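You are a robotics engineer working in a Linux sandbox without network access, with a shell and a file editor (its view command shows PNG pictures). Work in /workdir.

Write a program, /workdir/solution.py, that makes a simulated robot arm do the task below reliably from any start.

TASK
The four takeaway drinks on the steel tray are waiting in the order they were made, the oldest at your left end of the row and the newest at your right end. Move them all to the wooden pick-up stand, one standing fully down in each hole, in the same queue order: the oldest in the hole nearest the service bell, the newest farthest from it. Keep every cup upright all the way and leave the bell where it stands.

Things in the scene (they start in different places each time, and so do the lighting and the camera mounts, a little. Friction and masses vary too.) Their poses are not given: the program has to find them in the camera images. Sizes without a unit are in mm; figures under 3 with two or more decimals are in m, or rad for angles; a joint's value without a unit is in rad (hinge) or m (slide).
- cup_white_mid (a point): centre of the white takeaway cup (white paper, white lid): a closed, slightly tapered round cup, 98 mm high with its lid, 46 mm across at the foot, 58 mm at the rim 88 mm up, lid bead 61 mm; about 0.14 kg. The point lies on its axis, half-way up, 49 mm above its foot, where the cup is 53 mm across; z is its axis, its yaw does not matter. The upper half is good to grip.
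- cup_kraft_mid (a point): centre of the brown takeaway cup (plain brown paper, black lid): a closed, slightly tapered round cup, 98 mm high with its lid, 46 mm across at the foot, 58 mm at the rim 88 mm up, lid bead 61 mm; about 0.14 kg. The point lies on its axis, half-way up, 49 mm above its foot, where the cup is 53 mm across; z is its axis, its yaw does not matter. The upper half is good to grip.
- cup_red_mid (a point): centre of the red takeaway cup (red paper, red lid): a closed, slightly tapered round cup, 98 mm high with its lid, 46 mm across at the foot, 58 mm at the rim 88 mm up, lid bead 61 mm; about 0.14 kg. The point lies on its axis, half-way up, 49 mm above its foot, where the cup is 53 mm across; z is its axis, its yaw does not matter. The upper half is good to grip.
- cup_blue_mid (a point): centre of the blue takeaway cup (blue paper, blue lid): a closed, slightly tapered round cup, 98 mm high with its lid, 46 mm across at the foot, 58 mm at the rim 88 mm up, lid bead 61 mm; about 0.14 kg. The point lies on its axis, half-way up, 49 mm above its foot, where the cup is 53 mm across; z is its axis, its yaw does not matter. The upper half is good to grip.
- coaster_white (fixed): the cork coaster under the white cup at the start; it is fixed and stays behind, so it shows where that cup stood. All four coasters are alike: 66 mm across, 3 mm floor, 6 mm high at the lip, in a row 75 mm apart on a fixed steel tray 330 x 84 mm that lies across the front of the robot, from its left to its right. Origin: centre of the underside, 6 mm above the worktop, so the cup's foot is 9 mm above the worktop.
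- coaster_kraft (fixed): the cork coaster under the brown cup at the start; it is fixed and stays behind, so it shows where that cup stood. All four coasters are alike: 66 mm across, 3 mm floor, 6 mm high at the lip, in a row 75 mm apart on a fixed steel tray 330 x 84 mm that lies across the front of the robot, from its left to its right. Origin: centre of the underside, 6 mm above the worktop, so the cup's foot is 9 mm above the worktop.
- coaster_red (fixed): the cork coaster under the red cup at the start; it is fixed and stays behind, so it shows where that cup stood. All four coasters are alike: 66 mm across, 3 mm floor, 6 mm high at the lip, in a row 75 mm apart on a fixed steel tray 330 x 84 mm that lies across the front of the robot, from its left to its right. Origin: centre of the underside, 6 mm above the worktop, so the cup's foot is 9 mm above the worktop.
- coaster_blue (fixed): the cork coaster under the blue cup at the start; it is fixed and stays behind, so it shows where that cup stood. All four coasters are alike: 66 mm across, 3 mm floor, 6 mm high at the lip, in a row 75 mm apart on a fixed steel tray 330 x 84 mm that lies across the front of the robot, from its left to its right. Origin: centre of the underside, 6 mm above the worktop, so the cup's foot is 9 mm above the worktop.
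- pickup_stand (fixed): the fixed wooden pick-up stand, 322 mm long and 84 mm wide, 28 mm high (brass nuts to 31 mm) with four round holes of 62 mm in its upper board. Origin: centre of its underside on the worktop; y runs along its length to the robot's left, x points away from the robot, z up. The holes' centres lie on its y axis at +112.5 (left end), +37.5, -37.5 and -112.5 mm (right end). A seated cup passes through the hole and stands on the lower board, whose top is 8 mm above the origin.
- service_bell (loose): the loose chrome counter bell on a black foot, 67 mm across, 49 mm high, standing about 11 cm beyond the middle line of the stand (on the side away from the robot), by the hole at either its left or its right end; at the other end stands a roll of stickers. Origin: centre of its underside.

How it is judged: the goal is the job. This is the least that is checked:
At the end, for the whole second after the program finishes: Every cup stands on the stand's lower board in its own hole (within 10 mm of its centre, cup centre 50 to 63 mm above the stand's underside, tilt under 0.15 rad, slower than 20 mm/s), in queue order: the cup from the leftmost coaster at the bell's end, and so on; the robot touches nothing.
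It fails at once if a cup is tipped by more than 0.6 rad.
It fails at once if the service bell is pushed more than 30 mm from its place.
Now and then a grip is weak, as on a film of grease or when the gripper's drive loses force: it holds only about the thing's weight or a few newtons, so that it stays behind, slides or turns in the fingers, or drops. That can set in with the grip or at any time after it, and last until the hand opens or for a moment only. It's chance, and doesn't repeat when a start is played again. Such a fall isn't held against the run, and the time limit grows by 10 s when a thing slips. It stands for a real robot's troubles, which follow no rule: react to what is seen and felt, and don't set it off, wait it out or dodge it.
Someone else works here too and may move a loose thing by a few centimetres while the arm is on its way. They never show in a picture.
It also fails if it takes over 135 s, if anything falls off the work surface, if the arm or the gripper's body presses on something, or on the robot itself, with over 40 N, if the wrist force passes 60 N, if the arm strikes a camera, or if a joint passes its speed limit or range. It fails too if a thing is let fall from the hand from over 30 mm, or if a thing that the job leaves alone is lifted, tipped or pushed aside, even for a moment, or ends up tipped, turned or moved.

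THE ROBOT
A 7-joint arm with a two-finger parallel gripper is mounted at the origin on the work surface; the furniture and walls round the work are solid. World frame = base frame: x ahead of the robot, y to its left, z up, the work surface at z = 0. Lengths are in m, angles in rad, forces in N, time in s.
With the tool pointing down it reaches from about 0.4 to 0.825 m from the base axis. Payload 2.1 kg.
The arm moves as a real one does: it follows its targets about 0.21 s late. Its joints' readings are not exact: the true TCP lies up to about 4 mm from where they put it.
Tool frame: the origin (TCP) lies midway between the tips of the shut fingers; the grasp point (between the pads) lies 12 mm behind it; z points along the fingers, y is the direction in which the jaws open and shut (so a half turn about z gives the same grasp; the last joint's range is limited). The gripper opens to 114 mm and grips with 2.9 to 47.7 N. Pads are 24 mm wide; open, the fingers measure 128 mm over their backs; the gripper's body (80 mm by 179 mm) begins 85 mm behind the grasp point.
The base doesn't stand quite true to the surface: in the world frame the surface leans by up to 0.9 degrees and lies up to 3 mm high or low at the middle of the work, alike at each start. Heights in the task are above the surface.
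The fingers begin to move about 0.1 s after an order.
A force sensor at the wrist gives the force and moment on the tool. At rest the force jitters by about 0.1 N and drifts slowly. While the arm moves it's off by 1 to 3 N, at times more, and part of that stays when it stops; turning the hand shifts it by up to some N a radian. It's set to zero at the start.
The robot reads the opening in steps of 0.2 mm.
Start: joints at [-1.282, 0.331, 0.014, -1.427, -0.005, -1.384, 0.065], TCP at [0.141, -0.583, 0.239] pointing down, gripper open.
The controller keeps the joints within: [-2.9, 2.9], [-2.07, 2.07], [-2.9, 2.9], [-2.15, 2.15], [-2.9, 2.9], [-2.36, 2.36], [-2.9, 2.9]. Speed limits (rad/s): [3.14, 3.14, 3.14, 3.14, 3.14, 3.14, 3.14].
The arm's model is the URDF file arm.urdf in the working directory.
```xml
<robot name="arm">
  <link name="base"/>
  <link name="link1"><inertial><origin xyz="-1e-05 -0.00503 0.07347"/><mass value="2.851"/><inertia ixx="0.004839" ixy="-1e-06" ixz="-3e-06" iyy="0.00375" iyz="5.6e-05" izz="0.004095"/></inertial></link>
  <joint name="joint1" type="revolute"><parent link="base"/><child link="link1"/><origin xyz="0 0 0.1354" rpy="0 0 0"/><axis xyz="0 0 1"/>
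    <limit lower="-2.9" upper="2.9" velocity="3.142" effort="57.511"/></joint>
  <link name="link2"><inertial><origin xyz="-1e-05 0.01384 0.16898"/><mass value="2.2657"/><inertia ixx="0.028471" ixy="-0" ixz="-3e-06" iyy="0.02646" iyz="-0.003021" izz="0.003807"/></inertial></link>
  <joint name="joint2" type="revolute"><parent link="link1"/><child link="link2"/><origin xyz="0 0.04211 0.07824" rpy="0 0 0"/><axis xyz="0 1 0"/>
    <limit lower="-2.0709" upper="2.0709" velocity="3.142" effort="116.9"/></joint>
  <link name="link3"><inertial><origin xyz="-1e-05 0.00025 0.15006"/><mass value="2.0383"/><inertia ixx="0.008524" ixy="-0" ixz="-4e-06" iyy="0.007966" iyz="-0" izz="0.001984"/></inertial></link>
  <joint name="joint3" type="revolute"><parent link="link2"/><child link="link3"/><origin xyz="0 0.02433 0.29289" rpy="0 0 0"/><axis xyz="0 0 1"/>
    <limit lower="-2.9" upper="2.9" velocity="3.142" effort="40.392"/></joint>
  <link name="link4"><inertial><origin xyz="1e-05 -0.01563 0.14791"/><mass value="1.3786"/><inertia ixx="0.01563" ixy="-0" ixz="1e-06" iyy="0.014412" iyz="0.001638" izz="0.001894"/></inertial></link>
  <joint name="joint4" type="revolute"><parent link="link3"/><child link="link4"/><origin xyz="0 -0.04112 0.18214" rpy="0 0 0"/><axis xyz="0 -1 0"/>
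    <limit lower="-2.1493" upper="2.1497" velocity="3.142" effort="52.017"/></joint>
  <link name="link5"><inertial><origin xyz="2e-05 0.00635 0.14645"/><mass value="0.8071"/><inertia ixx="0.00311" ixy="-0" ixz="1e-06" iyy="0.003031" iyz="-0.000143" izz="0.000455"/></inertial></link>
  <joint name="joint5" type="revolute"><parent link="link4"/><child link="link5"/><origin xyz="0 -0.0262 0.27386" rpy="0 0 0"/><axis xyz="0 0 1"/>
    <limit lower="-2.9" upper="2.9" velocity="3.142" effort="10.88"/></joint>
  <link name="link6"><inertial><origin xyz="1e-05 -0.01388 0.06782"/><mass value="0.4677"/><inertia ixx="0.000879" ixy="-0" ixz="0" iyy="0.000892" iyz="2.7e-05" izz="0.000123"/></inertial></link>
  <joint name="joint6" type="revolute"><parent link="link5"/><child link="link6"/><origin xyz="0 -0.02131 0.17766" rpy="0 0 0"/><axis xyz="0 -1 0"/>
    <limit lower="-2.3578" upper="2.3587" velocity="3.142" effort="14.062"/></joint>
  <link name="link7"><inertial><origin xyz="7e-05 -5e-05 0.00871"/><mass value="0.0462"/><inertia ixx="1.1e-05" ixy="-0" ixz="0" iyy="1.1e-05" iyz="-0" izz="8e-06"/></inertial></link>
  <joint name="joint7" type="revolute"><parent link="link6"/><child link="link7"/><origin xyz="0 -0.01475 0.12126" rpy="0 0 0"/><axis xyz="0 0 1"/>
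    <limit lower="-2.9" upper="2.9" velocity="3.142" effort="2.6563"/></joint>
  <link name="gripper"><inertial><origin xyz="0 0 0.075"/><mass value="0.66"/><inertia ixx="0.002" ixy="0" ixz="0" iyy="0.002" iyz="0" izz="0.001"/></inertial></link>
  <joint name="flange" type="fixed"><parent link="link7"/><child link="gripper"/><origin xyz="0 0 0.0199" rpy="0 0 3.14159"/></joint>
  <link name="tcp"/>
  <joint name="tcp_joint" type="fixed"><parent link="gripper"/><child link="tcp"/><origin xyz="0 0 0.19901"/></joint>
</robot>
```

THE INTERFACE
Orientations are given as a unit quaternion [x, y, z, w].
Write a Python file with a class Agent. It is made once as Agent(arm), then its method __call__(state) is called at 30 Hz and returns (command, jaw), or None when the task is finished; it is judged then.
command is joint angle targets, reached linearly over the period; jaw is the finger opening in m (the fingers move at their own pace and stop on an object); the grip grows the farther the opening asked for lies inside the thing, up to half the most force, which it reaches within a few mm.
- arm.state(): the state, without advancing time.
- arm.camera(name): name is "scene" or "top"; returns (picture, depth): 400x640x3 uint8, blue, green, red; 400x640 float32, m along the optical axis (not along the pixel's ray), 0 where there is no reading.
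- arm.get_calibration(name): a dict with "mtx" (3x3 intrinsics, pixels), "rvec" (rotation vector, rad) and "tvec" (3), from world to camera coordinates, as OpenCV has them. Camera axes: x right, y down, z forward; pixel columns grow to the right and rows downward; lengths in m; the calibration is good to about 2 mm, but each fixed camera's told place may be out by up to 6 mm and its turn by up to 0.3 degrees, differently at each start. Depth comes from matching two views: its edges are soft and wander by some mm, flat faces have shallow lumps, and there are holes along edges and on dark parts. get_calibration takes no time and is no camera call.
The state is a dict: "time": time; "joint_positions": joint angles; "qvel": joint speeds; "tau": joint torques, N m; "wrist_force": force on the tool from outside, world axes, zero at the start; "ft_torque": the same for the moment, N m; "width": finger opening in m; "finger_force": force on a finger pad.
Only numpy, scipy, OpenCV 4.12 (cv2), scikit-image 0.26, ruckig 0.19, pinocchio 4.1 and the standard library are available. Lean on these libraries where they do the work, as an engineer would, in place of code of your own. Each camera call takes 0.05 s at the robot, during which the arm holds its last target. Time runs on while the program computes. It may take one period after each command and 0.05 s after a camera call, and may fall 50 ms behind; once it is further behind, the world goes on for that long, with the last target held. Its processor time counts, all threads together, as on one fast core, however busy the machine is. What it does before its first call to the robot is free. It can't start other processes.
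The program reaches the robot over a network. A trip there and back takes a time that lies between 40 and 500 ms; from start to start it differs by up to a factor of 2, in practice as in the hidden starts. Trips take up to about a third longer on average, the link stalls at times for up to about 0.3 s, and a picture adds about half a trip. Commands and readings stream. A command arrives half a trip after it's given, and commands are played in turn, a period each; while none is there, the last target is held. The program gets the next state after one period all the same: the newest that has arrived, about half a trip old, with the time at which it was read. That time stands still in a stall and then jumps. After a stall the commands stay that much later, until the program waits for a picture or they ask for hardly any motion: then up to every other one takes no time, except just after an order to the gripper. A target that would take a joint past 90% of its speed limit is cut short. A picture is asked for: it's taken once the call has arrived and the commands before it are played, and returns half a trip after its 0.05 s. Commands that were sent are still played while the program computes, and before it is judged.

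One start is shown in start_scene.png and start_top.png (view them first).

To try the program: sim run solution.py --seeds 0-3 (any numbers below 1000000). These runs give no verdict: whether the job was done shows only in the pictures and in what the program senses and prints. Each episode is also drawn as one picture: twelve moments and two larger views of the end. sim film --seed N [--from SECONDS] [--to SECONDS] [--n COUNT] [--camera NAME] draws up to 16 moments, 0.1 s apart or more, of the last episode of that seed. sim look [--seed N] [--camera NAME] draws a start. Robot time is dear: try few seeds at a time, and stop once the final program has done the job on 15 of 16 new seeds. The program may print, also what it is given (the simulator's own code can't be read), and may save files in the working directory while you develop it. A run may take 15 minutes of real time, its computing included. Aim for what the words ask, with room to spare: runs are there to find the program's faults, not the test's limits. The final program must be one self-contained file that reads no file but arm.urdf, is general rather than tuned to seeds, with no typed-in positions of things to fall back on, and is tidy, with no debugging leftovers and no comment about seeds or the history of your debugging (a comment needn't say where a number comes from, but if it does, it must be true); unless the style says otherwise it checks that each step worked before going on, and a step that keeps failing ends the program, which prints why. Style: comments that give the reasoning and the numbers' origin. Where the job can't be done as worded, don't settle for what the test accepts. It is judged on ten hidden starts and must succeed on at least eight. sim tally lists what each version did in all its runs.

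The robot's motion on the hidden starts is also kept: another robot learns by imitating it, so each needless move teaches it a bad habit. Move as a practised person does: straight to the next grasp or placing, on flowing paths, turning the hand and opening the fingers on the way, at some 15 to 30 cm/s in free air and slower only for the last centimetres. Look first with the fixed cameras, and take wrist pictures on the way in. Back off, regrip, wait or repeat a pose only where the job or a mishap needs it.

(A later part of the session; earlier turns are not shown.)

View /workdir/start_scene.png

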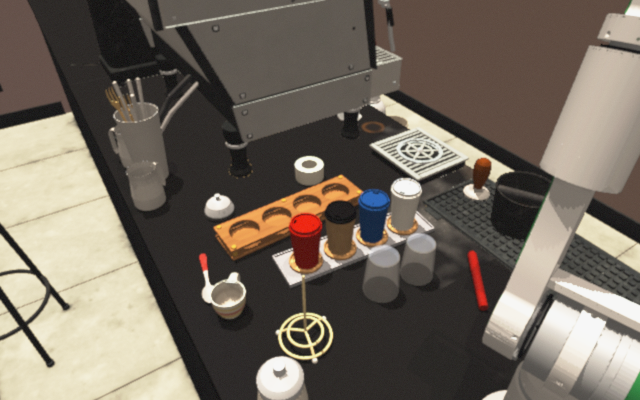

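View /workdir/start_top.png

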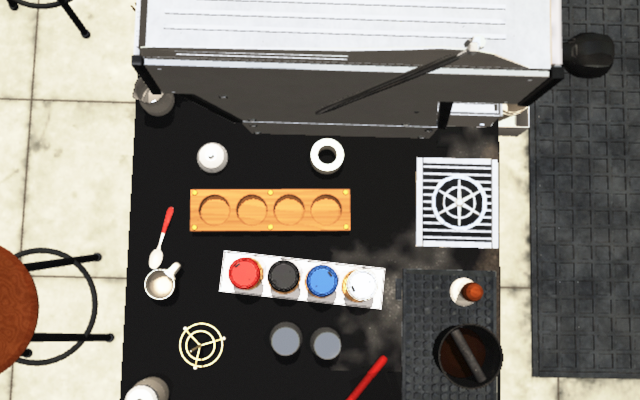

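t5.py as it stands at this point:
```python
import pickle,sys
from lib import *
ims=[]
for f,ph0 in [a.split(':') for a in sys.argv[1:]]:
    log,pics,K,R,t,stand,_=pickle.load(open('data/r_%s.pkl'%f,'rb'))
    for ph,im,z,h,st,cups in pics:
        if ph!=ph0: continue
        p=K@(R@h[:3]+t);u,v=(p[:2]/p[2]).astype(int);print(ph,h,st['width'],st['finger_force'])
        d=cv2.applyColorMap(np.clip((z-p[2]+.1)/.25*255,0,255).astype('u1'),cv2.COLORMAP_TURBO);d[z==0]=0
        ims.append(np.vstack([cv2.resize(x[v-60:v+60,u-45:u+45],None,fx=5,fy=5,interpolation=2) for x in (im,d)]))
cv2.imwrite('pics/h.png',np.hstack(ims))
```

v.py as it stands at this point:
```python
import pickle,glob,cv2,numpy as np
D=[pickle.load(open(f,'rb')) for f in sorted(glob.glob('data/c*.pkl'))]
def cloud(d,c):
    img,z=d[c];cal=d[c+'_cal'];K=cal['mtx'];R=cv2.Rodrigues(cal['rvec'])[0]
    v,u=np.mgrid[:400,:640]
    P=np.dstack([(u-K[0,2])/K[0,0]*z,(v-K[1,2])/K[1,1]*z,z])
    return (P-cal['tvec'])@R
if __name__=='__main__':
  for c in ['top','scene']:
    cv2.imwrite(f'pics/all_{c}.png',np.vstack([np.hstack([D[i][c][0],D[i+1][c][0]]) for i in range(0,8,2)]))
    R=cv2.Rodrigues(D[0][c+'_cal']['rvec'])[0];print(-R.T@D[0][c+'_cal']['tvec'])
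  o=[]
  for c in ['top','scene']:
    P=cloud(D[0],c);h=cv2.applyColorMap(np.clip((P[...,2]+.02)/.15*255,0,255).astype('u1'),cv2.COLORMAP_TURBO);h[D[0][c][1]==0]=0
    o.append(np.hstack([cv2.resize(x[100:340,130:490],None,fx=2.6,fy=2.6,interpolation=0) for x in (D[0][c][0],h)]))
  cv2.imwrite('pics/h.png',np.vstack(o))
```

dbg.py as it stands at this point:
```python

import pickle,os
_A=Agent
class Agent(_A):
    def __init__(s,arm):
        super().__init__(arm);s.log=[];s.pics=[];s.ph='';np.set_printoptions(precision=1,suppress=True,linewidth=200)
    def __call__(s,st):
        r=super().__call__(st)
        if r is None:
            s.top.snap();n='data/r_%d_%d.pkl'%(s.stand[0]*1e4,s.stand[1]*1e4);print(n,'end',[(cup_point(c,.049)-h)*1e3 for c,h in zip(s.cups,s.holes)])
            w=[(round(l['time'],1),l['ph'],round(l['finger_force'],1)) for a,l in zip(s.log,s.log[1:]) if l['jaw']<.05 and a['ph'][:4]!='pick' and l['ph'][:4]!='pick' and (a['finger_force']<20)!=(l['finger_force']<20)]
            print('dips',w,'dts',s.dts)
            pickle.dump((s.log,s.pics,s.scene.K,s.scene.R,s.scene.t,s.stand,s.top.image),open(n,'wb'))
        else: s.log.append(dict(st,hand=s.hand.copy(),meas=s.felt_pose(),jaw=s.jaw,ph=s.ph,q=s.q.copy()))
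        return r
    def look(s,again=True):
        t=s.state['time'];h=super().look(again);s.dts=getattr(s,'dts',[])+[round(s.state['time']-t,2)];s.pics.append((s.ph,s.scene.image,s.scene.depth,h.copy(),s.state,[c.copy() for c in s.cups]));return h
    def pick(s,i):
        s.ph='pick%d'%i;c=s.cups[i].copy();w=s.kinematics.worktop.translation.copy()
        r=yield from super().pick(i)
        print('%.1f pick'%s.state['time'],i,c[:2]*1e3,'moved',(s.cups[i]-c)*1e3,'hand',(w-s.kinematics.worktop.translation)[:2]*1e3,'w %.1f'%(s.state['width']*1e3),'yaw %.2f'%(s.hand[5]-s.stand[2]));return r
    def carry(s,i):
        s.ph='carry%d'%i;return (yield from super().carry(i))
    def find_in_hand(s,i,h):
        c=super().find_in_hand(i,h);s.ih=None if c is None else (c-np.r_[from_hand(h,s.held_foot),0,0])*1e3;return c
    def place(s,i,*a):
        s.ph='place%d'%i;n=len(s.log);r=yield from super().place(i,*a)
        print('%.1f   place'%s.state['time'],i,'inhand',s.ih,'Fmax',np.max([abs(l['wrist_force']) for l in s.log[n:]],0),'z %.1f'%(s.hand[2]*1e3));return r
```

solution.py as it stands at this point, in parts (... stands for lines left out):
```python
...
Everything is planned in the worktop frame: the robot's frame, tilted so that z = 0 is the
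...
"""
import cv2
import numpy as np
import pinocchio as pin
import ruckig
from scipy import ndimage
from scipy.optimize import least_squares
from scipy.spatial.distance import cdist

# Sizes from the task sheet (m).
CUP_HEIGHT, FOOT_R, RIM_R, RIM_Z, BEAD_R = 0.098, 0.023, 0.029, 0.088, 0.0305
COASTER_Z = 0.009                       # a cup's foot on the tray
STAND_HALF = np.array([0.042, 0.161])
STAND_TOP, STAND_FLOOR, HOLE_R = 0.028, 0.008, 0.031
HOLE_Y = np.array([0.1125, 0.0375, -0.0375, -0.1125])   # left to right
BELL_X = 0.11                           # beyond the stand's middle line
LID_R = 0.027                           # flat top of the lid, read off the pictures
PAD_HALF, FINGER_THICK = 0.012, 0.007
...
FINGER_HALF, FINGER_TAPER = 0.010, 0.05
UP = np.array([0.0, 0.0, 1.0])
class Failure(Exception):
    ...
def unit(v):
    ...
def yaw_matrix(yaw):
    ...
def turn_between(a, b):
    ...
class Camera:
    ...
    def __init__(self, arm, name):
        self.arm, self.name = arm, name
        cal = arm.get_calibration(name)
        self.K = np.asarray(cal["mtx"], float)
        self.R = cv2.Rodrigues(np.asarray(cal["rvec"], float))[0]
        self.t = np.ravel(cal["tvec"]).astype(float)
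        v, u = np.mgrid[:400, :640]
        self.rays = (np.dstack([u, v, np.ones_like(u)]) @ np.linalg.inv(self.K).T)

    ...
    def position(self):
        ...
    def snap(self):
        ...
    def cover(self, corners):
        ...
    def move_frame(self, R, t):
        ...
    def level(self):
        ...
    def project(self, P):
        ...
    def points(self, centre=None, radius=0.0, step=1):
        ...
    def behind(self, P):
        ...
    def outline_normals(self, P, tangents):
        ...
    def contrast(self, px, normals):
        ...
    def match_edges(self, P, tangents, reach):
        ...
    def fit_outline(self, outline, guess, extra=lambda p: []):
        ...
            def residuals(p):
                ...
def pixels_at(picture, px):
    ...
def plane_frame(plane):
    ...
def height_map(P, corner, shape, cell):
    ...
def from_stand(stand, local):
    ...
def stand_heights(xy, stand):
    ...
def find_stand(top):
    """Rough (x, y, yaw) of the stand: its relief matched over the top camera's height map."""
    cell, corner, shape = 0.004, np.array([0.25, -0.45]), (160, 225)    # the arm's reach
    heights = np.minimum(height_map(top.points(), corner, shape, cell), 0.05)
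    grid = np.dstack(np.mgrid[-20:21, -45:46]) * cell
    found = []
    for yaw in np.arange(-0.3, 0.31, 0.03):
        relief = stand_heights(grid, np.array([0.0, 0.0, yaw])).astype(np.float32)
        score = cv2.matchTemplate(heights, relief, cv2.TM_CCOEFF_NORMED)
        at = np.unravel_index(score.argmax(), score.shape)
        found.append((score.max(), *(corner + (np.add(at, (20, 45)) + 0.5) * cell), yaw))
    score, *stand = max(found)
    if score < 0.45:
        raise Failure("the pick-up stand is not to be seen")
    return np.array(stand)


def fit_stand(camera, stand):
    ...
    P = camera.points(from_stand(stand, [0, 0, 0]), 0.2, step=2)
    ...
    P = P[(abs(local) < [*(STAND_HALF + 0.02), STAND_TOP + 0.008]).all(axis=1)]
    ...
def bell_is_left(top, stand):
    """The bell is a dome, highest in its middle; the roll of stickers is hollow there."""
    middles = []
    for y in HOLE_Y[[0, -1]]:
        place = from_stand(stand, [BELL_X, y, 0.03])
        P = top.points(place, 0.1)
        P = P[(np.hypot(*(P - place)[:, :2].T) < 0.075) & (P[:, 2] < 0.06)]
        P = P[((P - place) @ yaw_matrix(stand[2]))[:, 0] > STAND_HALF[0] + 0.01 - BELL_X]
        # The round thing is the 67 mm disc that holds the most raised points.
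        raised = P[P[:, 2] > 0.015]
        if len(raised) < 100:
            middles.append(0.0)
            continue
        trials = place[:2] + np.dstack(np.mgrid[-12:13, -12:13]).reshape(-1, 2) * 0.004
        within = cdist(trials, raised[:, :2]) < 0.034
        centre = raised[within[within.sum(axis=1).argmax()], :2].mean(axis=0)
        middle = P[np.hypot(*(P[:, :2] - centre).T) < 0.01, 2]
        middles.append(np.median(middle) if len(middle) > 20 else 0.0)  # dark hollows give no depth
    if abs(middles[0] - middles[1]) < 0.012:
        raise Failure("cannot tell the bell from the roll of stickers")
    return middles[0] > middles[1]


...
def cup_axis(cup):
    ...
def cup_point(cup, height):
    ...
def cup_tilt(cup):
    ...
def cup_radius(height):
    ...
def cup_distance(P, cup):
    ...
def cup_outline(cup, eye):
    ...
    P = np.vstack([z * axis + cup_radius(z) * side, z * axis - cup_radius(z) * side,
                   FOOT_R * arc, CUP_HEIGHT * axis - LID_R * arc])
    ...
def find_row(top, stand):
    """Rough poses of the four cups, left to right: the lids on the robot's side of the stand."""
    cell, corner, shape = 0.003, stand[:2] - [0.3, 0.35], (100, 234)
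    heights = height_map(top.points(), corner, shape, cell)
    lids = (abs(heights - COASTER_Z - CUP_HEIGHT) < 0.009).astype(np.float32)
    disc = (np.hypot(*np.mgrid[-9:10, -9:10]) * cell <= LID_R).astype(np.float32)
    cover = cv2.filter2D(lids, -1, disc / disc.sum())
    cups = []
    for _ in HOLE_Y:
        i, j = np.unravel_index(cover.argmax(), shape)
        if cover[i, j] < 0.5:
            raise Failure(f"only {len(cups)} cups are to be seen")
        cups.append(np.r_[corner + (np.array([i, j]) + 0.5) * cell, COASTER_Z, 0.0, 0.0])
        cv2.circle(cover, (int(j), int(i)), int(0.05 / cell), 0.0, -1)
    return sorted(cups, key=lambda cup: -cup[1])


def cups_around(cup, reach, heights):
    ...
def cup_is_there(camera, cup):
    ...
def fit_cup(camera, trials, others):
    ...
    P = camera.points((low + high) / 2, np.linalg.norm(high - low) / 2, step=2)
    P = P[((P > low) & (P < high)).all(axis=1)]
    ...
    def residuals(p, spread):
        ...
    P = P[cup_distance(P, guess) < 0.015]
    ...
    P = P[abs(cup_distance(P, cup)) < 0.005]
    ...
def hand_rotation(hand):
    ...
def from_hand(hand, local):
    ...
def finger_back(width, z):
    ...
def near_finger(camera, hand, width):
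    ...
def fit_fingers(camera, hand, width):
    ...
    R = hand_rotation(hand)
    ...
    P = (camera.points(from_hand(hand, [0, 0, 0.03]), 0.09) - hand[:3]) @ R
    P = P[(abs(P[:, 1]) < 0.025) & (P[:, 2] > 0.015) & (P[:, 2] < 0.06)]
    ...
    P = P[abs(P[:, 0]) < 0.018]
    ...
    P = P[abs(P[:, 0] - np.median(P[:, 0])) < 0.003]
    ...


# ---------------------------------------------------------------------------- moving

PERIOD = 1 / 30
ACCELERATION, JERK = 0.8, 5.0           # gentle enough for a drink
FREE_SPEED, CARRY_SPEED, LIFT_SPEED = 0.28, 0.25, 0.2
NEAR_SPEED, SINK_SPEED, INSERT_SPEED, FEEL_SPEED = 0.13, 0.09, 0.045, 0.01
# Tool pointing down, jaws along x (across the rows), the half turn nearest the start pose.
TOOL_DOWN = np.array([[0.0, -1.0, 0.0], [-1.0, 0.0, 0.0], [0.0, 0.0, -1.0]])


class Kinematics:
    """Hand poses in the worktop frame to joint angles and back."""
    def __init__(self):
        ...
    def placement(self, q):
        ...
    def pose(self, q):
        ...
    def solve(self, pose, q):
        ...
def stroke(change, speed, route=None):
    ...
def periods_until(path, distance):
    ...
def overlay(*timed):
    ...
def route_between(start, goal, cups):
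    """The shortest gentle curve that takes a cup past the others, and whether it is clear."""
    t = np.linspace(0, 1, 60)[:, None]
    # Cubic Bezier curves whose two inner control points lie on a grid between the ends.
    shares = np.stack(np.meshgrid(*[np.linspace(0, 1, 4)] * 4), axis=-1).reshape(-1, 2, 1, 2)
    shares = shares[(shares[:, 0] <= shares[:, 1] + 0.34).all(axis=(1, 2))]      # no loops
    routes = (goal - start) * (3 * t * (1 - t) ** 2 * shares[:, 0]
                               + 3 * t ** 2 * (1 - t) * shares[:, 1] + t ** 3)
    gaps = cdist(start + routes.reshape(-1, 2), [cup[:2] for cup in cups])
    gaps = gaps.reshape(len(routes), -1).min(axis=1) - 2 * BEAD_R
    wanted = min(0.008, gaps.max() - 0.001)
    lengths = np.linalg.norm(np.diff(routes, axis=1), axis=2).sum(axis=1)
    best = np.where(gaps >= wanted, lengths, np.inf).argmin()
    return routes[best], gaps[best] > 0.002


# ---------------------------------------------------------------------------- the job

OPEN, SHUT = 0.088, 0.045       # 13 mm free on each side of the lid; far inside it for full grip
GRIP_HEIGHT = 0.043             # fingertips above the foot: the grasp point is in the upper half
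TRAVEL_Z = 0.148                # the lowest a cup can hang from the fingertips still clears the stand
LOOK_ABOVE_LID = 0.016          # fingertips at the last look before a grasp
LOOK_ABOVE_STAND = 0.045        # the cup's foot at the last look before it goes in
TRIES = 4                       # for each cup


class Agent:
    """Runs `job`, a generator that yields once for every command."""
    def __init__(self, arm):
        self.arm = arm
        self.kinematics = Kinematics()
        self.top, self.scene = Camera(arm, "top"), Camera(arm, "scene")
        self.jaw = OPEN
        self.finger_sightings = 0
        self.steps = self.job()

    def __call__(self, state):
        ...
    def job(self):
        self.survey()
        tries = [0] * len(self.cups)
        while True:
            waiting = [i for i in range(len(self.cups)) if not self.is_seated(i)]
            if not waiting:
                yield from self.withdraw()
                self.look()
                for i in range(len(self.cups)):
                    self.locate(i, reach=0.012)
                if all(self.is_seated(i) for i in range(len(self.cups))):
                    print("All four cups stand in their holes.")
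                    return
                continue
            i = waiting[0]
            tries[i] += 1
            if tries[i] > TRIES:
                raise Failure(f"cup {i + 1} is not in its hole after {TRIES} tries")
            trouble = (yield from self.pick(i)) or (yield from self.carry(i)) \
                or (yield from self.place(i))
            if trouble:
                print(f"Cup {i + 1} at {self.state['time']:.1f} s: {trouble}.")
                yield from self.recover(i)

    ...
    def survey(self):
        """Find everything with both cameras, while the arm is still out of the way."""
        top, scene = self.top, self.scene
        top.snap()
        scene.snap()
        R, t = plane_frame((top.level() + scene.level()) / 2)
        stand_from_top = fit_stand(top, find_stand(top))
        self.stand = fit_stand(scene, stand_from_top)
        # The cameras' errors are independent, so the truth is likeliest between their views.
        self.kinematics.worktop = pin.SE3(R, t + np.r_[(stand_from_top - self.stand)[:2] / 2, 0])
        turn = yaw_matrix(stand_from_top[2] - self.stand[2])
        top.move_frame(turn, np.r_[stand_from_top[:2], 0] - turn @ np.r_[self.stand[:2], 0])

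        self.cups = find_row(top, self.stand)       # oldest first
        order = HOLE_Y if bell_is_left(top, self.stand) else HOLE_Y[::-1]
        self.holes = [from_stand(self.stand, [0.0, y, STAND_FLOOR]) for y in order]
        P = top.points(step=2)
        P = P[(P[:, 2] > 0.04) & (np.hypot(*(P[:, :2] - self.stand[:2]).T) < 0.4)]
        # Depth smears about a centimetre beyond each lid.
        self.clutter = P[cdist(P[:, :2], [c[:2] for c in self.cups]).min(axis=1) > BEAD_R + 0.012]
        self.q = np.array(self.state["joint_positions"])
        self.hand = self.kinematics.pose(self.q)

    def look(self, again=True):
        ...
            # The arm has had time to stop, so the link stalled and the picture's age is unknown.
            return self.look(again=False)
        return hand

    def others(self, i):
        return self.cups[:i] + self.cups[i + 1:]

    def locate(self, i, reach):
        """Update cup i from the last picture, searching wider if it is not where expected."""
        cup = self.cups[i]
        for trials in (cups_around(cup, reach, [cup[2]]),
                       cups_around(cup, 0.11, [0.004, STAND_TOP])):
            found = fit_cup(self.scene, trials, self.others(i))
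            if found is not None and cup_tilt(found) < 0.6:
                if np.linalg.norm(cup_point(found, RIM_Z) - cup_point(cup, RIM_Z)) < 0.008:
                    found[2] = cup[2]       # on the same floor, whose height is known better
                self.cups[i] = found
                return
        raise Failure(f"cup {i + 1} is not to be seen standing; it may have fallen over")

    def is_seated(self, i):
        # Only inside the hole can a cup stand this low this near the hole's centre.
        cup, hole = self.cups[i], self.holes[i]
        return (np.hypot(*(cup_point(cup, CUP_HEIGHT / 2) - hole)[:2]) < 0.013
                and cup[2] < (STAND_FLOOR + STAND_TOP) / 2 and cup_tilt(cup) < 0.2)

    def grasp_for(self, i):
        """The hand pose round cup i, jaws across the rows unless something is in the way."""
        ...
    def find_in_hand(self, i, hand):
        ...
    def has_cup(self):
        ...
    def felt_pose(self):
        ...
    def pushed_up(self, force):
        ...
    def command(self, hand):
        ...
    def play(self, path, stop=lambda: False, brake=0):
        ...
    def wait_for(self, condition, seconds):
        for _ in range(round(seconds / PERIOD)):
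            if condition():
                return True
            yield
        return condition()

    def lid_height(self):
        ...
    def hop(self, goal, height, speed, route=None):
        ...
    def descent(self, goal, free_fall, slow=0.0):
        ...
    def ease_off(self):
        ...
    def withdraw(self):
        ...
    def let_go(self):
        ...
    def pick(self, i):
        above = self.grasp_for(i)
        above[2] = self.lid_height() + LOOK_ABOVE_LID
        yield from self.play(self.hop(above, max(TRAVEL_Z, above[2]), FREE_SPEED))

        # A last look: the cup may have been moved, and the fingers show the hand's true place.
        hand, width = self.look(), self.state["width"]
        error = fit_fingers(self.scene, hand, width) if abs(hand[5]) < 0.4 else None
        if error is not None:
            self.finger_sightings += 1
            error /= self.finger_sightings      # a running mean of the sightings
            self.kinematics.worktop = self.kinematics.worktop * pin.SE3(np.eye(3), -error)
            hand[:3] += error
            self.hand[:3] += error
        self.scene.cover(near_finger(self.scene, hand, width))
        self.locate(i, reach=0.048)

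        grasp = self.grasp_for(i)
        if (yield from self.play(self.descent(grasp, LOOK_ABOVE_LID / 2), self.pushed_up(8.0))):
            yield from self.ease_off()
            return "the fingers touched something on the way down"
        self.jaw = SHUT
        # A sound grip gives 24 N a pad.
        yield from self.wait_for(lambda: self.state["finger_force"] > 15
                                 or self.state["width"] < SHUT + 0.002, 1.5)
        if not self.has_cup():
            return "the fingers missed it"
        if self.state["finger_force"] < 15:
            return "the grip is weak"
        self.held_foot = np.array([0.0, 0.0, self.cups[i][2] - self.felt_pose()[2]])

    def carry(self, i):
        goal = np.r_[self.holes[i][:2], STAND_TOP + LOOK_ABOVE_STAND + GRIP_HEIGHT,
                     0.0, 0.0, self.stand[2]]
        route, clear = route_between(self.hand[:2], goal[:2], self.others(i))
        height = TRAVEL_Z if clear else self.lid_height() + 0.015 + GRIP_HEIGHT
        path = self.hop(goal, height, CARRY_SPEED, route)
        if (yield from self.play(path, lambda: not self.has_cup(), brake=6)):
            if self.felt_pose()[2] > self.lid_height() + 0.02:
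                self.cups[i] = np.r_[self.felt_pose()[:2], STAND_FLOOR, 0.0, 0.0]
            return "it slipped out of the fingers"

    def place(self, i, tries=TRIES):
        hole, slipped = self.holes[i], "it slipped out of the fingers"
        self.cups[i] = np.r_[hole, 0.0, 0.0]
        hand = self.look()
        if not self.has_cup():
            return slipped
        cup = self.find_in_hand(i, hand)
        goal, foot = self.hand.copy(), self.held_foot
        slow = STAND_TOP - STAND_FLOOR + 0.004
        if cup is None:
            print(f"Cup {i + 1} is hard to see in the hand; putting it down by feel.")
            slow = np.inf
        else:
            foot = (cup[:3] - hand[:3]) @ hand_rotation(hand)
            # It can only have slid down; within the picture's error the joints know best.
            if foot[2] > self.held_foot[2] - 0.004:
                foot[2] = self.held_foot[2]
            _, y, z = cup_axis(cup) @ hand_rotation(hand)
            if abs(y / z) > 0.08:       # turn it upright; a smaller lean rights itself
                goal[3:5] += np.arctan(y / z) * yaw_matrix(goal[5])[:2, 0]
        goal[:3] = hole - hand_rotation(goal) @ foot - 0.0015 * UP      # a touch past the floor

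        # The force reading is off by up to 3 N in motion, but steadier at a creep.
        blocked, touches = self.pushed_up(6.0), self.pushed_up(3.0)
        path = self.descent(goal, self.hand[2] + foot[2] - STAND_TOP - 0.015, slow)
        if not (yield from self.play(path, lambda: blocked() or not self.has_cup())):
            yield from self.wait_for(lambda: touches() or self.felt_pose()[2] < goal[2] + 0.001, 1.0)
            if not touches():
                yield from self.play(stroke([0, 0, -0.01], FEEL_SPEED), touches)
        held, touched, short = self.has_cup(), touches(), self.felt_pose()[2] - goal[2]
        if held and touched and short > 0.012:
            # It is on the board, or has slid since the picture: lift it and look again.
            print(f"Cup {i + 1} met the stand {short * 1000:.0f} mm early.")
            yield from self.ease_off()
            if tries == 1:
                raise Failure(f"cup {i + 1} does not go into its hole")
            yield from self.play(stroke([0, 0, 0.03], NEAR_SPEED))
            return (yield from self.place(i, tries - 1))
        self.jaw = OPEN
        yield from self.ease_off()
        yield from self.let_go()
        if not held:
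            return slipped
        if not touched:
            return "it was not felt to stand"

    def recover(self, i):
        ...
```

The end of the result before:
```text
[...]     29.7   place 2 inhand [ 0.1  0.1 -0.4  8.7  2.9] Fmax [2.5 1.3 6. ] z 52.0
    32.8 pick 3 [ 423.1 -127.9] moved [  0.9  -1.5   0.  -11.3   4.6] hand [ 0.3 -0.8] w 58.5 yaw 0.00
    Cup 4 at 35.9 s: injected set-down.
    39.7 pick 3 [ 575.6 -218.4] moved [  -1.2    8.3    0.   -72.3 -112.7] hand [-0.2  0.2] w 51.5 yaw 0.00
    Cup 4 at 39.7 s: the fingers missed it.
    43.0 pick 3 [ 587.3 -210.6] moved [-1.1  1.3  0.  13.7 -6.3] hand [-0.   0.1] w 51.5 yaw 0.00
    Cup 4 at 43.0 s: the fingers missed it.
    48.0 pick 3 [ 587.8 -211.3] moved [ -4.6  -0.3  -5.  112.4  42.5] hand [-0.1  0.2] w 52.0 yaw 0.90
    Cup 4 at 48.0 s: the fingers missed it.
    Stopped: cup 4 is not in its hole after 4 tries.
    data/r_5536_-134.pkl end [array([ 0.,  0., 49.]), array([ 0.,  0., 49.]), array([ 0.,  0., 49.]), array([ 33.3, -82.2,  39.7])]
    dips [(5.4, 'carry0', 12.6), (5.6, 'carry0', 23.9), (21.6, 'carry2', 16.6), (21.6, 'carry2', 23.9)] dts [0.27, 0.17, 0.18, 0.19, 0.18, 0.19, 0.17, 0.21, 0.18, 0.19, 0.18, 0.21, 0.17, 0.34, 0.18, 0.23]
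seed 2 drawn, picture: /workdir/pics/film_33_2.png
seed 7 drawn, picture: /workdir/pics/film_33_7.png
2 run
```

```bash
cd /workdir; python t5.py 5536_-134:pick3 5536_-134:carry3 5684_-554:place3; cp pics/h.png pics/h1.png;  python t5.py 5536_-134:pick2 5684_-554:pick3; sim film --seed 7 --from 35 --to 44 --n 12
```

View /workdir/pics/h1.png

View /workdir/pics/film_33_7.png

```text
pick3 [ 0.42592214 -0.12289204  0.13568111  0.00437834 -0.00416414  0.07332869] 0.088074 0.0
pick3 [ 0.59540189 -0.21013129  0.13587521 -0.00092265 -0.00321718  0.06347566] 0.088074 0.0
pick3 [ 0.58982869 -0.20895314  0.1173707  -0.00106939 -0.00209419  0.06631085] 0.088074 0.0
pick3 [ 0.5901336  -0.20848413  0.13328353 -0.0008983  -0.00251607  0.06795454] 0.088074 0.0
pick3 [ 0.59214707 -0.20977635  0.11608445 -0.00080926 -0.00156262  0.06636029] 0.088074 0.0
pick3 [ 0.59310696 -0.2104118   0.1333665  -0.0009626  -0.00333274  0.06605749] 0.088074 0.0
pick3 [ 0.59806388 -0.2082405   0.11773744 -0.00102807 -0.00314812  0.96628602] 0.088074 0.0
carry3 [ 5.61711031e-01 -1.13300378e-01  1.20262159e-01 -2.63030181e-04
 -8.21920058e-04  6.61778963e-02] 0.088074 0.0
place3 [ 0.57621023  0.04824761  0.11523884  0.0027364   0.0029535  -0.07921025] 0.057784 23.841661014521378
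place3 [ 0.58034222  0.05043413  0.12594917 -0.52750086  0.04011622 -0.07940272] 0.088074 0.0
pick2 [ 0.42832062 -0.04564044  0.1366618   0.00445476 -0.00402148  0.06943172] 0.088074 0.0
pick2 [ 0.56266065 -0.08899248  0.13443916 -0.00109418 -0.01413636  0.06536071] 0.088074 0.0
pick3 [ 0.41515469 -0.16041025  0.13725583  0.00237856 -0.00269784 -0.08127709] 0.088074 0.0
pick3 [ 5.80621214e-01  3.24223950e-02  1.47038527e-01 -2.51024558e-04
 -1.15625429e-02 -8.44503488e-02] 0.088074 0.0
picture: /workdir/pics/part_0_7.png
```

```text
read_image /workdir/pics/h1.png failed: ret.returncode=1, ret.stderr=b'convert: the picture is 4500x1200 pixels; each side may be at most 4096\n'
```

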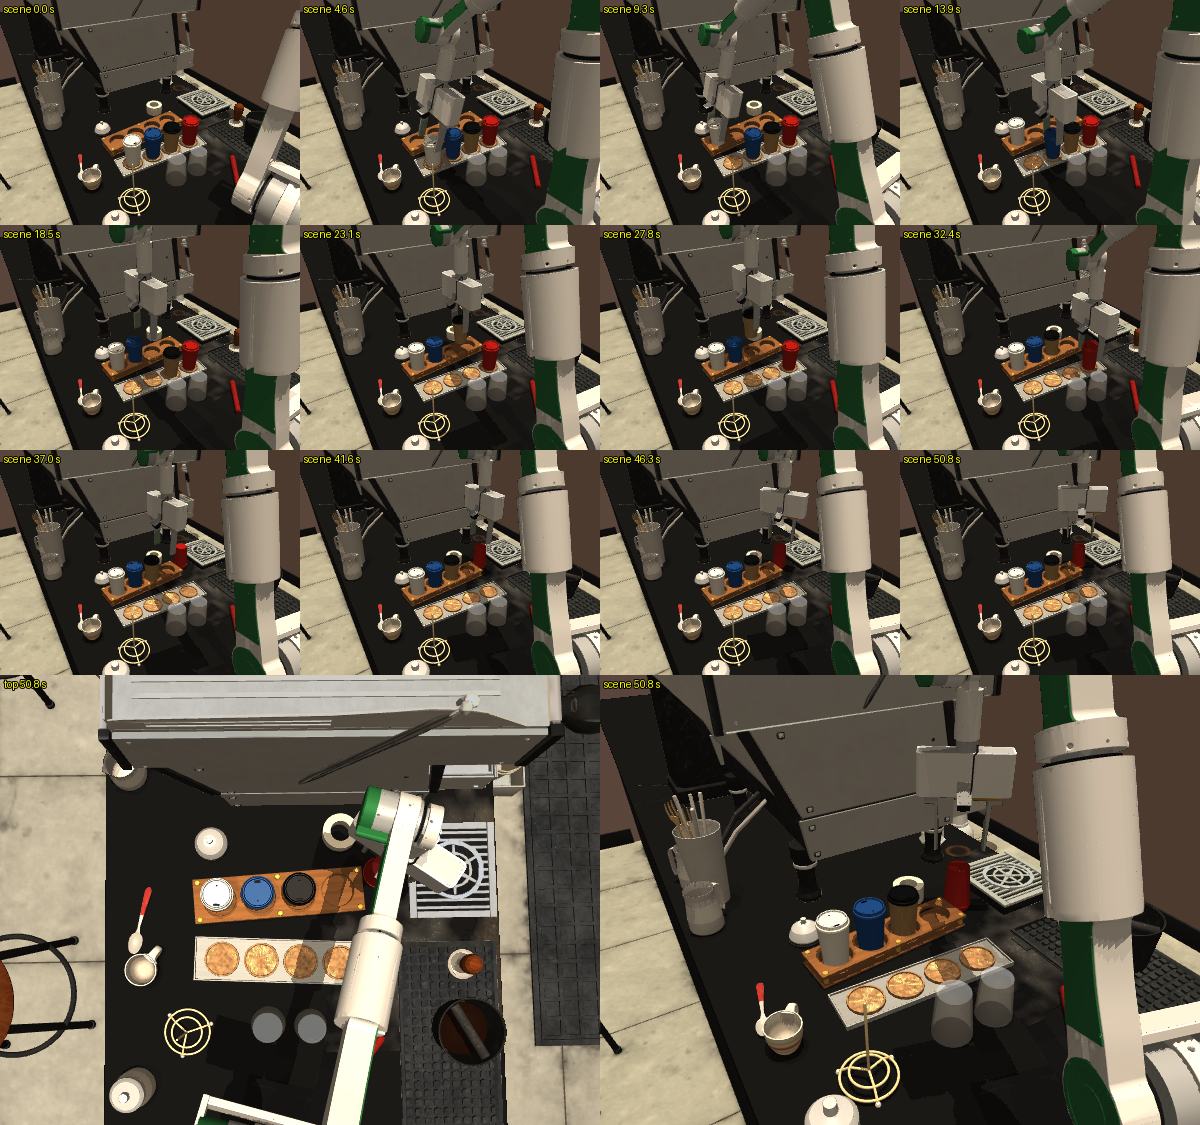

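```bash
cd /workdir; python - <<'E'
s=open('part1.py').read()
s=s.replace("from scipy.spatial.distance","from scipy.spatial import KDTree\nfrom scipy.spatial.distance")
s=s.replace("self.rays = (np.dstack([u, v, np.ones_like(u)]) @ np.linalg.inv(self.K).T)","self.rays = np.dstack([u, v, np.ones_like(u)]) @ np.linalg.inv(self.K).T")
open('part1.py','w').write(s)
s=open('part2.py').read()
s=s.replace('past the others, and whether it is clear."""','round the others, or as wide as can be."""')
s=s.replace('''    best = np.where(gaps >= wanted, lengths, np.inf).argmin()
    return routes[best], gaps[best] > 0.002
''','''    return routes[np.where(gaps >= wanted, lengths, np.inf).argmin()]
''').replace("0.13, 0.09, 0.045","0.13, 0.1, 0.045")
open('part2.py','w').write(s)
s=open('part3.py').read()
def rep(a,b):
    global s
    assert a in s,a
    s=s.replace(a,b)
rep('''TRAVEL_Z = 0.148                # the lowest a cup can hang from the fingertips still clears the stand
''','''EMPTY_ABOVE_LIDS = 0.04         # fingertips on the way to a cup
CARRY_ABOVE_LIDS = 0.012        # a carried cup's foot; slid to the fingertips it still clears the stand
''')
rep("self.hop(above, max(TRAVEL_Z, above[2]), FREE_SPEED)","self.hop(above, self.lid_height() + EMPTY_ABOVE_LIDS, FREE_SPEED)")
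rep('''        route, clear = route_between(self.hand[:2], goal[:2], self.others(i))
        height = TRAVEL_Z if clear else self.lid_height() + 0.015 + GRIP_HEIGHT
        path = self.hop(goal, height, CARRY_SPEED, route)
''','''        # Round the other cups as well as above them, in case this one slides down or drops.
        route = route_between(self.hand[:2], goal[:2], self.others(i))
        path = self.hop(goal, self.lid_height() + CARRY_ABOVE_LIDS + GRIP_HEIGHT, CARRY_SPEED, route)
''')
rep('''            if self.felt_pose()[2] > self.lid_height() + 0.02:
''','''            if self.felt_pose()[2] > self.lid_height() + 0.02:      # else it stayed behind
''')
rep('''        self.top, self.scene = Camera(arm, "top"), Camera(arm, "scene")
''','')
rep('''        top, scene = self.top, self.scene
''','''        top, scene = Camera(self.arm, "top"), Camera(self.arm, "scene")
        self.scene = scene
''')
rep('''        self.survey()
''','''        try:
            self.survey()
        except Failure:
            self.survey()       # the holes in the depth differ from picture to picture
''')
a=s.index("    def locate");b=s.index("    def is_seated")
s=s[:a]+'''    def locate(self, i, reach):
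        """Update cup i from the last picture; failing that, search widely in a new one."""
        cup = self.cups[i]
        found = fit_cup(self.scene, cups_around(cup, reach, [cup[2]]), self.others(i))
        if found is None:
            self.look(again=False)
            trials = cups_around(cup, 0.11, [COASTER_Z / 2, STAND_TOP])
            free = KDTree(self.clutter[:, :2]).query(trials[:, :2])[0] > 0.015    # not a glass
            found = fit_cup(self.scene, trials[free], self.others(i))
        if found is None or cup_tilt(found) > 0.6:
            raise Failure(f"cup {i + 1} is not to be seen standing; it may have fallen over")
        if np.linalg.norm(cup_point(found, RIM_Z) - cup_point(cup, RIM_Z)) < 0.01:
            found[2] = cup[2]       # on the same floor, whose height is known better
        self.cups[i] = found

'''+s[b:]
rep('''        for _ in range(round(seconds / PERIOD)):
            if condition():
                return True
            yield
        return condition()
''','''        deadline = self.state["time"] + seconds     # by the readings' clock, which stops in a stall
        while not condition() and self.state["time"] < deadline:
            yield
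        return condition()
''')
a=s.index("        self.jaw = SHUT\n");b=s.index("    def carry")
s=s[:a]+'''        for _ in range(2):
            self.jaw = SHUT
            yield from self.wait_for(lambda: self.state["width"] < 2 * BEAD_R, 2.0)
            # A sound grip reaches 24 N a pad as soon as the fingers have met the cup.
            firm = yield from self.wait_for(lambda: self.state["finger_force"] > 15, 0.3)
            if not self.has_cup():
                return "the fingers missed it"
            if firm:
                self.held_foot = (self.cups[i][2] - self.felt_pose()[2]) * UP
                return None
            print(f"Cup {i + 1}: the grip is weak; letting go to grip again.")
            yield from self.let_go()
        return "the grip stays weak"

'''+s[b:]
rep('''                foot[2] = self.held_foot[2]
''','''                foot[2] = self.held_foot[2]
            else:
                print(f"Cup {i + 1} hangs {(self.held_foot[2] - foot[2]) * 1000:.0f} mm low.")
''')
rep('''                goal[3:5] +=''','''                print(f"Cup {i + 1} has swung by {np.arctan(y / z):.2f} rad.")
                goal[3:5] +=''')
rep('''        self.locate(i, reach=0.048)
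''','''        self.locate(i, reach=0.048)
        moved = np.hypot(*(self.cups[i] - above[:5])[:2])
        if moved > 0.015:
            print(f"Cup {i + 1} stands {moved * 1000:.0f} mm from where it was.")
'''.replace("(self.cups[i] - above[:5])[:2]","(self.cups[i][:2] - above[:2])"))
open('part3.py','w').write(s)
s=open('dbg.py').read()
s=s.replace("s.top.snap();","").replace("s.top.image","None")
open('dbg.py','w').write(s)
E
cat part1.py part2.py part3.py > solution.py; awk 'length>100{print FILENAME":"FNR": "length}' solution.py; sed -n '/the job$/,$p' solution.py
cat > t8.py <<'E'
from v import D
import re
src=open('solution.py').read()
src=src.replace("    if score < 0.45:","    print('score %.2f'%score,end=' ')\n    if score < 0.45:").replace("        if cover[i, j] < 0.5:","        print('%.2f'%cover[i,j],end=' ')\n        if cover[i, j] < 0.5:").replace("    if abs(middles[0]","    print(np.round(middles,3))\n    if abs(middles[0]")
exec(src)
class A:
    def __init__(s,d): s.d=d
    def get_calibration(s,n): return s.d[n+'_cal']
    def camera(s,n): return s.d[n]
for d in D:
  for k in ('top','top2'):
    g=Agent(A(dict(d,top=d[k])));g.state=d['st'];g.survey()
E
python t8.py
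```

```text
solution.py:513: 104
solution.py:634: 103
solution.py:729: 103
solution.py:792: 101
solution.py:827: 101
# ---------------------------------------------------------------------------- the job

OPEN, SHUT = 0.088, 0.045       # 13 mm free on each side of the lid; far inside it for full grip
GRIP_HEIGHT = 0.043             # fingertips above the foot: the grasp point is in the upper half
EMPTY_ABOVE_LIDS = 0.04         # fingertips on the way to a cup
CARRY_ABOVE_LIDS = 0.012        # a carried cup's foot; slid to the fingertips it still clears the stand
LOOK_ABOVE_LID = 0.016          # fingertips at the last look before a grasp
LOOK_ABOVE_STAND = 0.045        # the cup's foot at the last look before it goes in
TRIES = 4                       # for each cup


class Agent:
    """Runs `job`, a generator that yields once for every command."""

    def __init__(self, arm):
        self.arm = arm
        self.kinematics = Kinematics()
        self.jaw = OPEN
        self.finger_sightings = 0
        self.steps = self.job()

    def __call__(self, state):
        self.state = state
        try:
            next(self.steps)
        except StopIteration:
            return None
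        except Failure as failure:
            print(f"Stopped: {failure}.")
            return None
        return self.q, self.jaw

    def job(self):
        try:
            self.survey()
        except Failure:
            self.survey()       # the holes in the depth differ from picture to picture
        tries = [0] * len(self.cups)
        while True:
            waiting = [i for i in range(len(self.cups)) if not self.is_seated(i)]
            if not waiting:
                yield from self.withdraw()
                self.look()
                for i in range(len(self.cups)):
                    self.locate(i, reach=0.012)
                if all(self.is_seated(i) for i in range(len(self.cups))):
                    print("All four cups stand in their holes.")
                    return
                continue
            i = waiting[0]
            tries[i] += 1
            if tries[i] > TRIES:
                raise Failure(f"cup {i + 1} is not in its hole after {TRIES} tries")
            trouble = (yield from self.pick(i)) or (yield from self.carry(i)) \
                or (yield from self.place(i))
            if trouble:
                print(f"Cup {i + 1} at {self.state['time']:.1f} s: {trouble}.")
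                yield from self.recover(i)

    # ------------------------------------------------------------------ looking

    def survey(self):
        """Find everything with both cameras, while the arm is still out of the way."""
        top, scene = Camera(self.arm, "top"), Camera(self.arm, "scene")
        self.scene = scene
        top.snap()
        scene.snap()
        R, t = plane_frame((top.level() + scene.level()) / 2)
        stand_from_top = fit_stand(top, find_stand(top))
        self.stand = fit_stand(scene, stand_from_top)
        # The cameras' errors are independent, so the truth is likeliest between their views.
        self.kinematics.worktop = pin.SE3(R, t + np.r_[(stand_from_top - self.stand)[:2] / 2, 0])
        turn = yaw_matrix(stand_from_top[2] - self.stand[2])
        top.move_frame(turn, np.r_[stand_from_top[:2], 0] - turn @ np.r_[self.stand[:2], 0])

        self.cups = find_row(top, self.stand)       # oldest first
        order = HOLE_Y if bell_is_left(top, self.stand) else HOLE_Y[::-1]
        self.holes = [from_stand(self.stand, [0.0, y, STAND_FLOOR]) for y in order]
        P = top.points(step=2)
        P = P[(P[:, 2] > 0.04) & (np.hypot(*(P[:, :2] - self.stand[:2]).T) < 0.4)]
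        # Depth smears about a centimetre beyond each lid.
        self.clutter = P[cdist(P[:, :2], [c[:2] for c in self.cups]).min(axis=1) > BEAD_R + 0.012]
        self.q = np.array(self.state["joint_positions"])
        self.hand = self.kinematics.pose(self.q)

    def look(self, again=True):
        """Take a scene picture as a move ends; returns where the hand was in it."""
        self.scene.snap()
        self.state = self.arm.state()
        # The picture is older than this reading: 0.11 s, as measured on the moving fingers.
        hand = self.kinematics.pose(self.state["joint_positions"] - 0.11 * self.state["qvel"])
        if again and np.linalg.norm((hand - self.felt_pose())[:3]) < 0.001:
            # The arm has had time to stop, so the link stalled and the picture's age is unknown.
            return self.look(again=False)
        return hand

    def others(self, i):
        return self.cups[:i] + self.cups[i + 1:]

    def locate(self, i, reach):
        """Update cup i from the last picture; failing that, search widely in a new one."""
        cup = self.cups[i]
        found = fit_cup(self.scene, cups_around(cup, reach, [cup[2]]), self.others(i))
        if found is None:
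            self.look(again=False)
            trials = cups_around(cup, 0.11, [COASTER_Z / 2, STAND_TOP])
            free = KDTree(self.clutter[:, :2]).query(trials[:, :2])[0] > 0.015    # not a glass
            found = fit_cup(self.scene, trials[free], self.others(i))
        if found is None or cup_tilt(found) > 0.6:
            raise Failure(f"cup {i + 1} is not to be seen standing; it may have fallen over")
        if np.linalg.norm(cup_point(found, RIM_Z) - cup_point(cup, RIM_Z)) < 0.01:
            found[2] = cup[2]       # on the same floor, whose height is known better
        self.cups[i] = found

    def is_seated(self, i):
        # Only inside the hole can a cup stand this low this near the hole's centre.
        cup, hole = self.cups[i], self.holes[i]
        return (np.hypot(*(cup_point(cup, CUP_HEIGHT / 2) - hole)[:2]) < 0.013
                and cup[2] < (STAND_FLOOR + STAND_TOP) / 2 and cup_tilt(cup) < 0.2)

    def grasp_for(self, i):
        """The hand pose round cup i, jaws across the rows unless something is in the way."""
        cup = self.cups[i]
        # Centred on the part that will be between the fingers, in case the cup leans.
        tcp = np.r_[cup_point(cup, (GRIP_HEIGHT + CUP_HEIGHT) / 2)[:2], cup[2] + GRIP_HEIGHT]
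        ring = BEAD_R * np.array([yaw_matrix(a)[:, 0] for a in np.linspace(0, 2 * np.pi, 24)])
        P = np.vstack([self.clutter] + [cup_point(c, CUP_HEIGHT) + ring for c in self.others(i)]) - tcp
        # The fingers and the body as boxes: centre along the jaws, half sizes, lower end.
        parts = ((OPEN / 2 + 0.005, [0.005, PAD_HALF], -0.005), (0.0, [0.09, 0.04], 0.09))
        options = []
        for turn in sorted(np.linspace(-1.5, 1.5, 21), key=abs):
            yaw = self.stand[2] + turn
            local = P @ yaw_matrix(yaw)
            room = min((abs(abs(local[local[:, 2] > low, :2]) - [x, 0]) - half).max(axis=1)
                       .min(initial=1.0) for x, half, low in parts)
            options.append((room, yaw))
            if room > 0.005:
                break
        room, yaw = max(options)
        if room < 0:
            raise Failure(f"there is no room for the fingers round cup {i + 1}")
        return np.r_[tcp, 0.0, 0.0, yaw]

    def find_in_hand(self, i, hand):
        """The held cup's pose. A weak grip lets it slide down or swing about the jaws' axis."""
        self.scene.cover(near_finger(self.scene, hand, self.state["width"]))
        rim = self.held_foot + RIM_Z * UP
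        trials = []
        for swing in (0.0, -0.12, 0.12, -0.24, 0.24, -0.36, 0.36, -0.48, 0.48):
            axis = hand_rotation(hand) @ [0.0, np.sin(swing), np.cos(swing)]
            shifts = np.stack(np.meshgrid([0.0], [-0.005, 0.0, 0.005],
                                          np.arange(0.005, -0.06, -0.005)), axis=-1).reshape(-1, 3)
            feet = from_hand(hand, rim + shifts) - RIM_Z * axis
            trials.append(np.c_[feet, np.tile(axis[:2] / axis[2], (len(feet), 1))])
        return fit_cup(self.scene, np.vstack(trials), self.others(i))

    # ------------------------------------------------------------------ feeling

    def has_cup(self):
        return abs(self.state["width"] - 2 * RIM_R) < 0.006

    def felt_pose(self):
        return self.kinematics.pose(self.state["joint_positions"])

    def pushed_up(self, force):
        """A test for the hand being pushed up by this much more than it is now."""
        before = self.state["wrist_force"][2]
        return lambda: self.state["wrist_force"][2] - before > force

    # ------------------------------------------------------------------ moving

    def command(self, hand):
        self.hand = hand
        self.q = self.kinematics.solve(hand, self.q)

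    def play(self, path, stop=lambda: False, brake=0):
        """Follow a path of offsets. Returns True if `stop` cut it short, within `brake` periods."""
        start = self.hand
        for k, offset in enumerate(path):
            self.command(start + offset)
            yield
            if stop():
                for at in k + np.linspace(1, 0, brake + 2)[1:-1].cumsum():
                    self.command(start + [np.interp(at, range(len(path)), p) for p in path.T])
                    yield
                return True
        return False

    def wait_for(self, condition, seconds):
        deadline = self.state["time"] + seconds     # by the readings' clock, which stops in a stall
        while not condition() and self.state["time"] < deadline:
            yield
        return condition()

    def lid_height(self):
        return max(cup[2] for cup in self.cups) + CUP_HEIGHT

    def hop(self, goal, height, speed, route=None):
        """Up, across and down again in one arch; sideways only once above the lids.

        It ends with a short straight descent, so a picture taken then shows x and y at rest.
        """
        change = goal - self.hand
        if np.hypot(*change[:2]) < 0.03:
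            height = goal[2]
        rise = stroke([0, 0, max(height - self.hand[2], 0)], LIFT_SPEED)
        change[2] = min(height - self.hand[2], 0)
        across = stroke(change, speed, route)
        sink = stroke([0, 0, goal[2] - height], SINK_SPEED)
        # A stroke covers only about 2 mm in its first or last two periods.
        sets_off = max(periods_until(rise, self.lid_height() + 0.005 - self.hand[2]) - 1, 0)
        return overlay((0, rise), (sets_off, across), (max(sets_off + len(across) - 3, 0), sink))

    def descent(self, goal, free_fall, slow=0.0):
        """Down to the goal: lined up within the first `free_fall`, gently for the last `slow`."""
        change = goal - self.hand
        slow = min(slow, max(-change[2], 0))
        line_up = stroke(change * [1, 1, 0, 1, 1, 1], NEAR_SPEED)
        down = stroke([0, 0, change[2] + slow], NEAR_SPEED)
        if slow:
            down = overlay((0, down), (max(len(down) - 3, 0), stroke([0, 0, -slow], INSERT_SPEED)))
        return overlay((0, line_up), (max(len(line_up) - 2 - periods_until(down, free_fall), 0), down))

    def ease_off(self):
        """The targets lead the arm; take them back up to it at once, so that it does not press."""
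        lead = np.r_[0, 0, max(self.felt_pose()[2] - self.hand[2], 0), 0, 0, 0]
        yield from self.play(np.outer([1 / 3, 2 / 3, 1], lead))

    def withdraw(self):
        """Straight up until the fingers are clear of the lids."""
        rise = max(self.lid_height() + 0.03 - self.hand[2], 0)
        yield from self.play(stroke([0, 0, rise], LIFT_SPEED))

    def let_go(self):
        self.jaw = OPEN
        if not (yield from self.wait_for(lambda: self.state["width"] > 2 * BEAD_R + 0.004, 2.0)):
            raise Failure("the gripper does not open")

    # ------------------------------------------------------------------ the steps
    # Each returns None if it worked, else what went wrong.

    def pick(self, i):
        above = self.grasp_for(i)
        above[2] = self.lid_height() + LOOK_ABOVE_LID
        yield from self.play(self.hop(above, self.lid_height() + EMPTY_ABOVE_LIDS, FREE_SPEED))

        # A last look: the cup may have been moved, and the fingers show the hand's true place.
        hand, width = self.look(), self.state["width"]
        error = fit_fingers(self.scene, hand, width) if abs(hand[5]) < 0.4 else None
        if error is not None:
            self.finger_sightings += 1
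            error /= self.finger_sightings      # a running mean of the sightings
            self.kinematics.worktop = self.kinematics.worktop * pin.SE3(np.eye(3), -error)
            hand[:3] += error
            self.hand[:3] += error
        self.scene.cover(near_finger(self.scene, hand, width))
        self.locate(i, reach=0.048)
        moved = np.hypot(*(self.cups[i][:2] - above[:2]))
        if moved > 0.015:
            print(f"Cup {i + 1} stands {moved * 1000:.0f} mm from where it was.")

        grasp = self.grasp_for(i)
        if (yield from self.play(self.descent(grasp, LOOK_ABOVE_LID / 2), self.pushed_up(8.0))):
            yield from self.ease_off()
            return "the fingers touched something on the way down"
        for _ in range(2):
            self.jaw = SHUT
            yield from self.wait_for(lambda: self.state["width"] < 2 * BEAD_R, 2.0)
            # A sound grip reaches 24 N a pad as soon as the fingers have met the cup.
            firm = yield from self.wait_for(lambda: self.state["finger_force"] > 15, 0.3)
            if not self.has_cup():
                return "the fingers missed it"
            if firm:
                self.held_foot = (self.cups[i][2] - self.felt_pose()[2]) * UP
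                return None
            print(f"Cup {i + 1}: the grip is weak; letting go to grip again.")
            yield from self.let_go()
        return "the grip stays weak"

    def carry(self, i):
        goal = np.r_[self.holes[i][:2], STAND_TOP + LOOK_ABOVE_STAND + GRIP_HEIGHT,
                     0.0, 0.0, self.stand[2]]
        # Round the other cups as well as above them, in case this one slides down or drops.
        route = route_between(self.hand[:2], goal[:2], self.others(i))
        path = self.hop(goal, self.lid_height() + CARRY_ABOVE_LIDS + GRIP_HEIGHT, CARRY_SPEED, route)
        if (yield from self.play(path, lambda: not self.has_cup(), brake=6)):
            if self.felt_pose()[2] > self.lid_height() + 0.02:      # else it stayed behind
                self.cups[i] = np.r_[self.felt_pose()[:2], STAND_FLOOR, 0.0, 0.0]
            return "it slipped out of the fingers"

    def place(self, i, tries=TRIES):
        hole, slipped = self.holes[i], "it slipped out of the fingers"
        self.cups[i] = np.r_[hole, 0.0, 0.0]
        hand = self.look()
        if not self.has_cup():
            return slipped
        cup = self.find_in_hand(i, hand)
        goal, foot = self.hand.copy(), self.held_foot
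        slow = STAND_TOP - STAND_FLOOR + 0.004
        if cup is None:
            print(f"Cup {i + 1} is hard to see in the hand; putting it down by feel.")
            slow = np.inf
        else:
            foot = (cup[:3] - hand[:3]) @ hand_rotation(hand)
            # It can only have slid down; within the picture's error the joints know best.
            if foot[2] > self.held_foot[2] - 0.004:
                foot[2] = self.held_foot[2]
            else:
                print(f"Cup {i + 1} hangs {(self.held_foot[2] - foot[2]) * 1000:.0f} mm low.")
            _, y, z = cup_axis(cup) @ hand_rotation(hand)
            if abs(y / z) > 0.08:       # turn it upright; a smaller lean rights itself
                print(f"Cup {i + 1} has swung by {np.arctan(y / z):.2f} rad.")
                goal[3:5] += np.arctan(y / z) * yaw_matrix(goal[5])[:2, 0]
        goal[:3] = hole - hand_rotation(goal) @ foot - 0.0015 * UP      # a touch past the floor

        # The force reading is off by up to 3 N in motion, but steadier at a creep.
        blocked, touches = self.pushed_up(6.0), self.pushed_up(3.0)
        path = self.descent(goal, self.hand[2] + foot[2] - STAND_TOP - 0.015, slow)
        if not (yield from self.play(path, lambda: blocked() or not self.has_cup())):
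            yield from self.wait_for(lambda: touches() or self.felt_pose()[2] < goal[2] + 0.001, 1.0)
            if not touches():
                yield from self.play(stroke([0, 0, -0.01], FEEL_SPEED), touches)
        held, touched, short = self.has_cup(), touches(), self.felt_pose()[2] - goal[2]
        if held and touched and short > 0.012:
            # It is on the board, or has slid since the picture: lift it and look again.
            print(f"Cup {i + 1} met the stand {short * 1000:.0f} mm early.")
            yield from self.ease_off()
            if tries == 1:
                raise Failure(f"cup {i + 1} does not go into its hole")
            yield from self.play(stroke([0, 0, 0.03], NEAR_SPEED))
            return (yield from self.place(i, tries - 1))
        self.jaw = OPEN
        yield from self.ease_off()
        yield from self.let_go()
        if not held:
            return slipped
        if not touched:
            return "it was not felt to stand"

    def recover(self, i):
        """Free the hand and find the cup again."""
        yield from self.let_go()
        yield from self.withdraw()
        self.look()
        self.locate(i, reach=0.03)
score 0.94 0.90 0.89 0.87 0.83 [ 0.039 -0.001]
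score 0.94 0.94 0.92 0.87 0.79 [ 0.039 -0.001]
score 0.94 0.87 0.86 0.85 0.85 [0.003 0.039]
score 0.94 0.91 0.90 0.89 0.85 [0.003 0.04 ]
score 0.93 0.92 0.85 0.83 0.77 [-0.001  0.04 ]
score 0.93 0.93 0.87 0.85 0.72 [0.001 0.039]
score 0.93 0.94 0.89 0.87 0.80 [0.002 0.038]
score 0.93 0.93 0.87 0.80 0.78 [0.002 0.041]
score 0.89 0.90 0.90 0.88 0.79 [0.    0.039]
score 0.88 0.93 0.90 0.88 0.82 [0.   0.04]
score 0.92 0.93 0.91 0.90 0.88 [ 0.041 -0.   ]
score 0.92 0.98 0.91 0.89 0.88 [0.042 0.001]
score 0.93 0.89 0.86 0.81 0.80 [0.001 0.037]
score 0.94 0.91 0.88 0.79 0.79 [0.    0.037]
score 0.92 0.92 0.83 0.83 0.81 [0.038 0.003]
score 0.91 0.92 0.85 0.85 0.84 [0.038 0.003]
```

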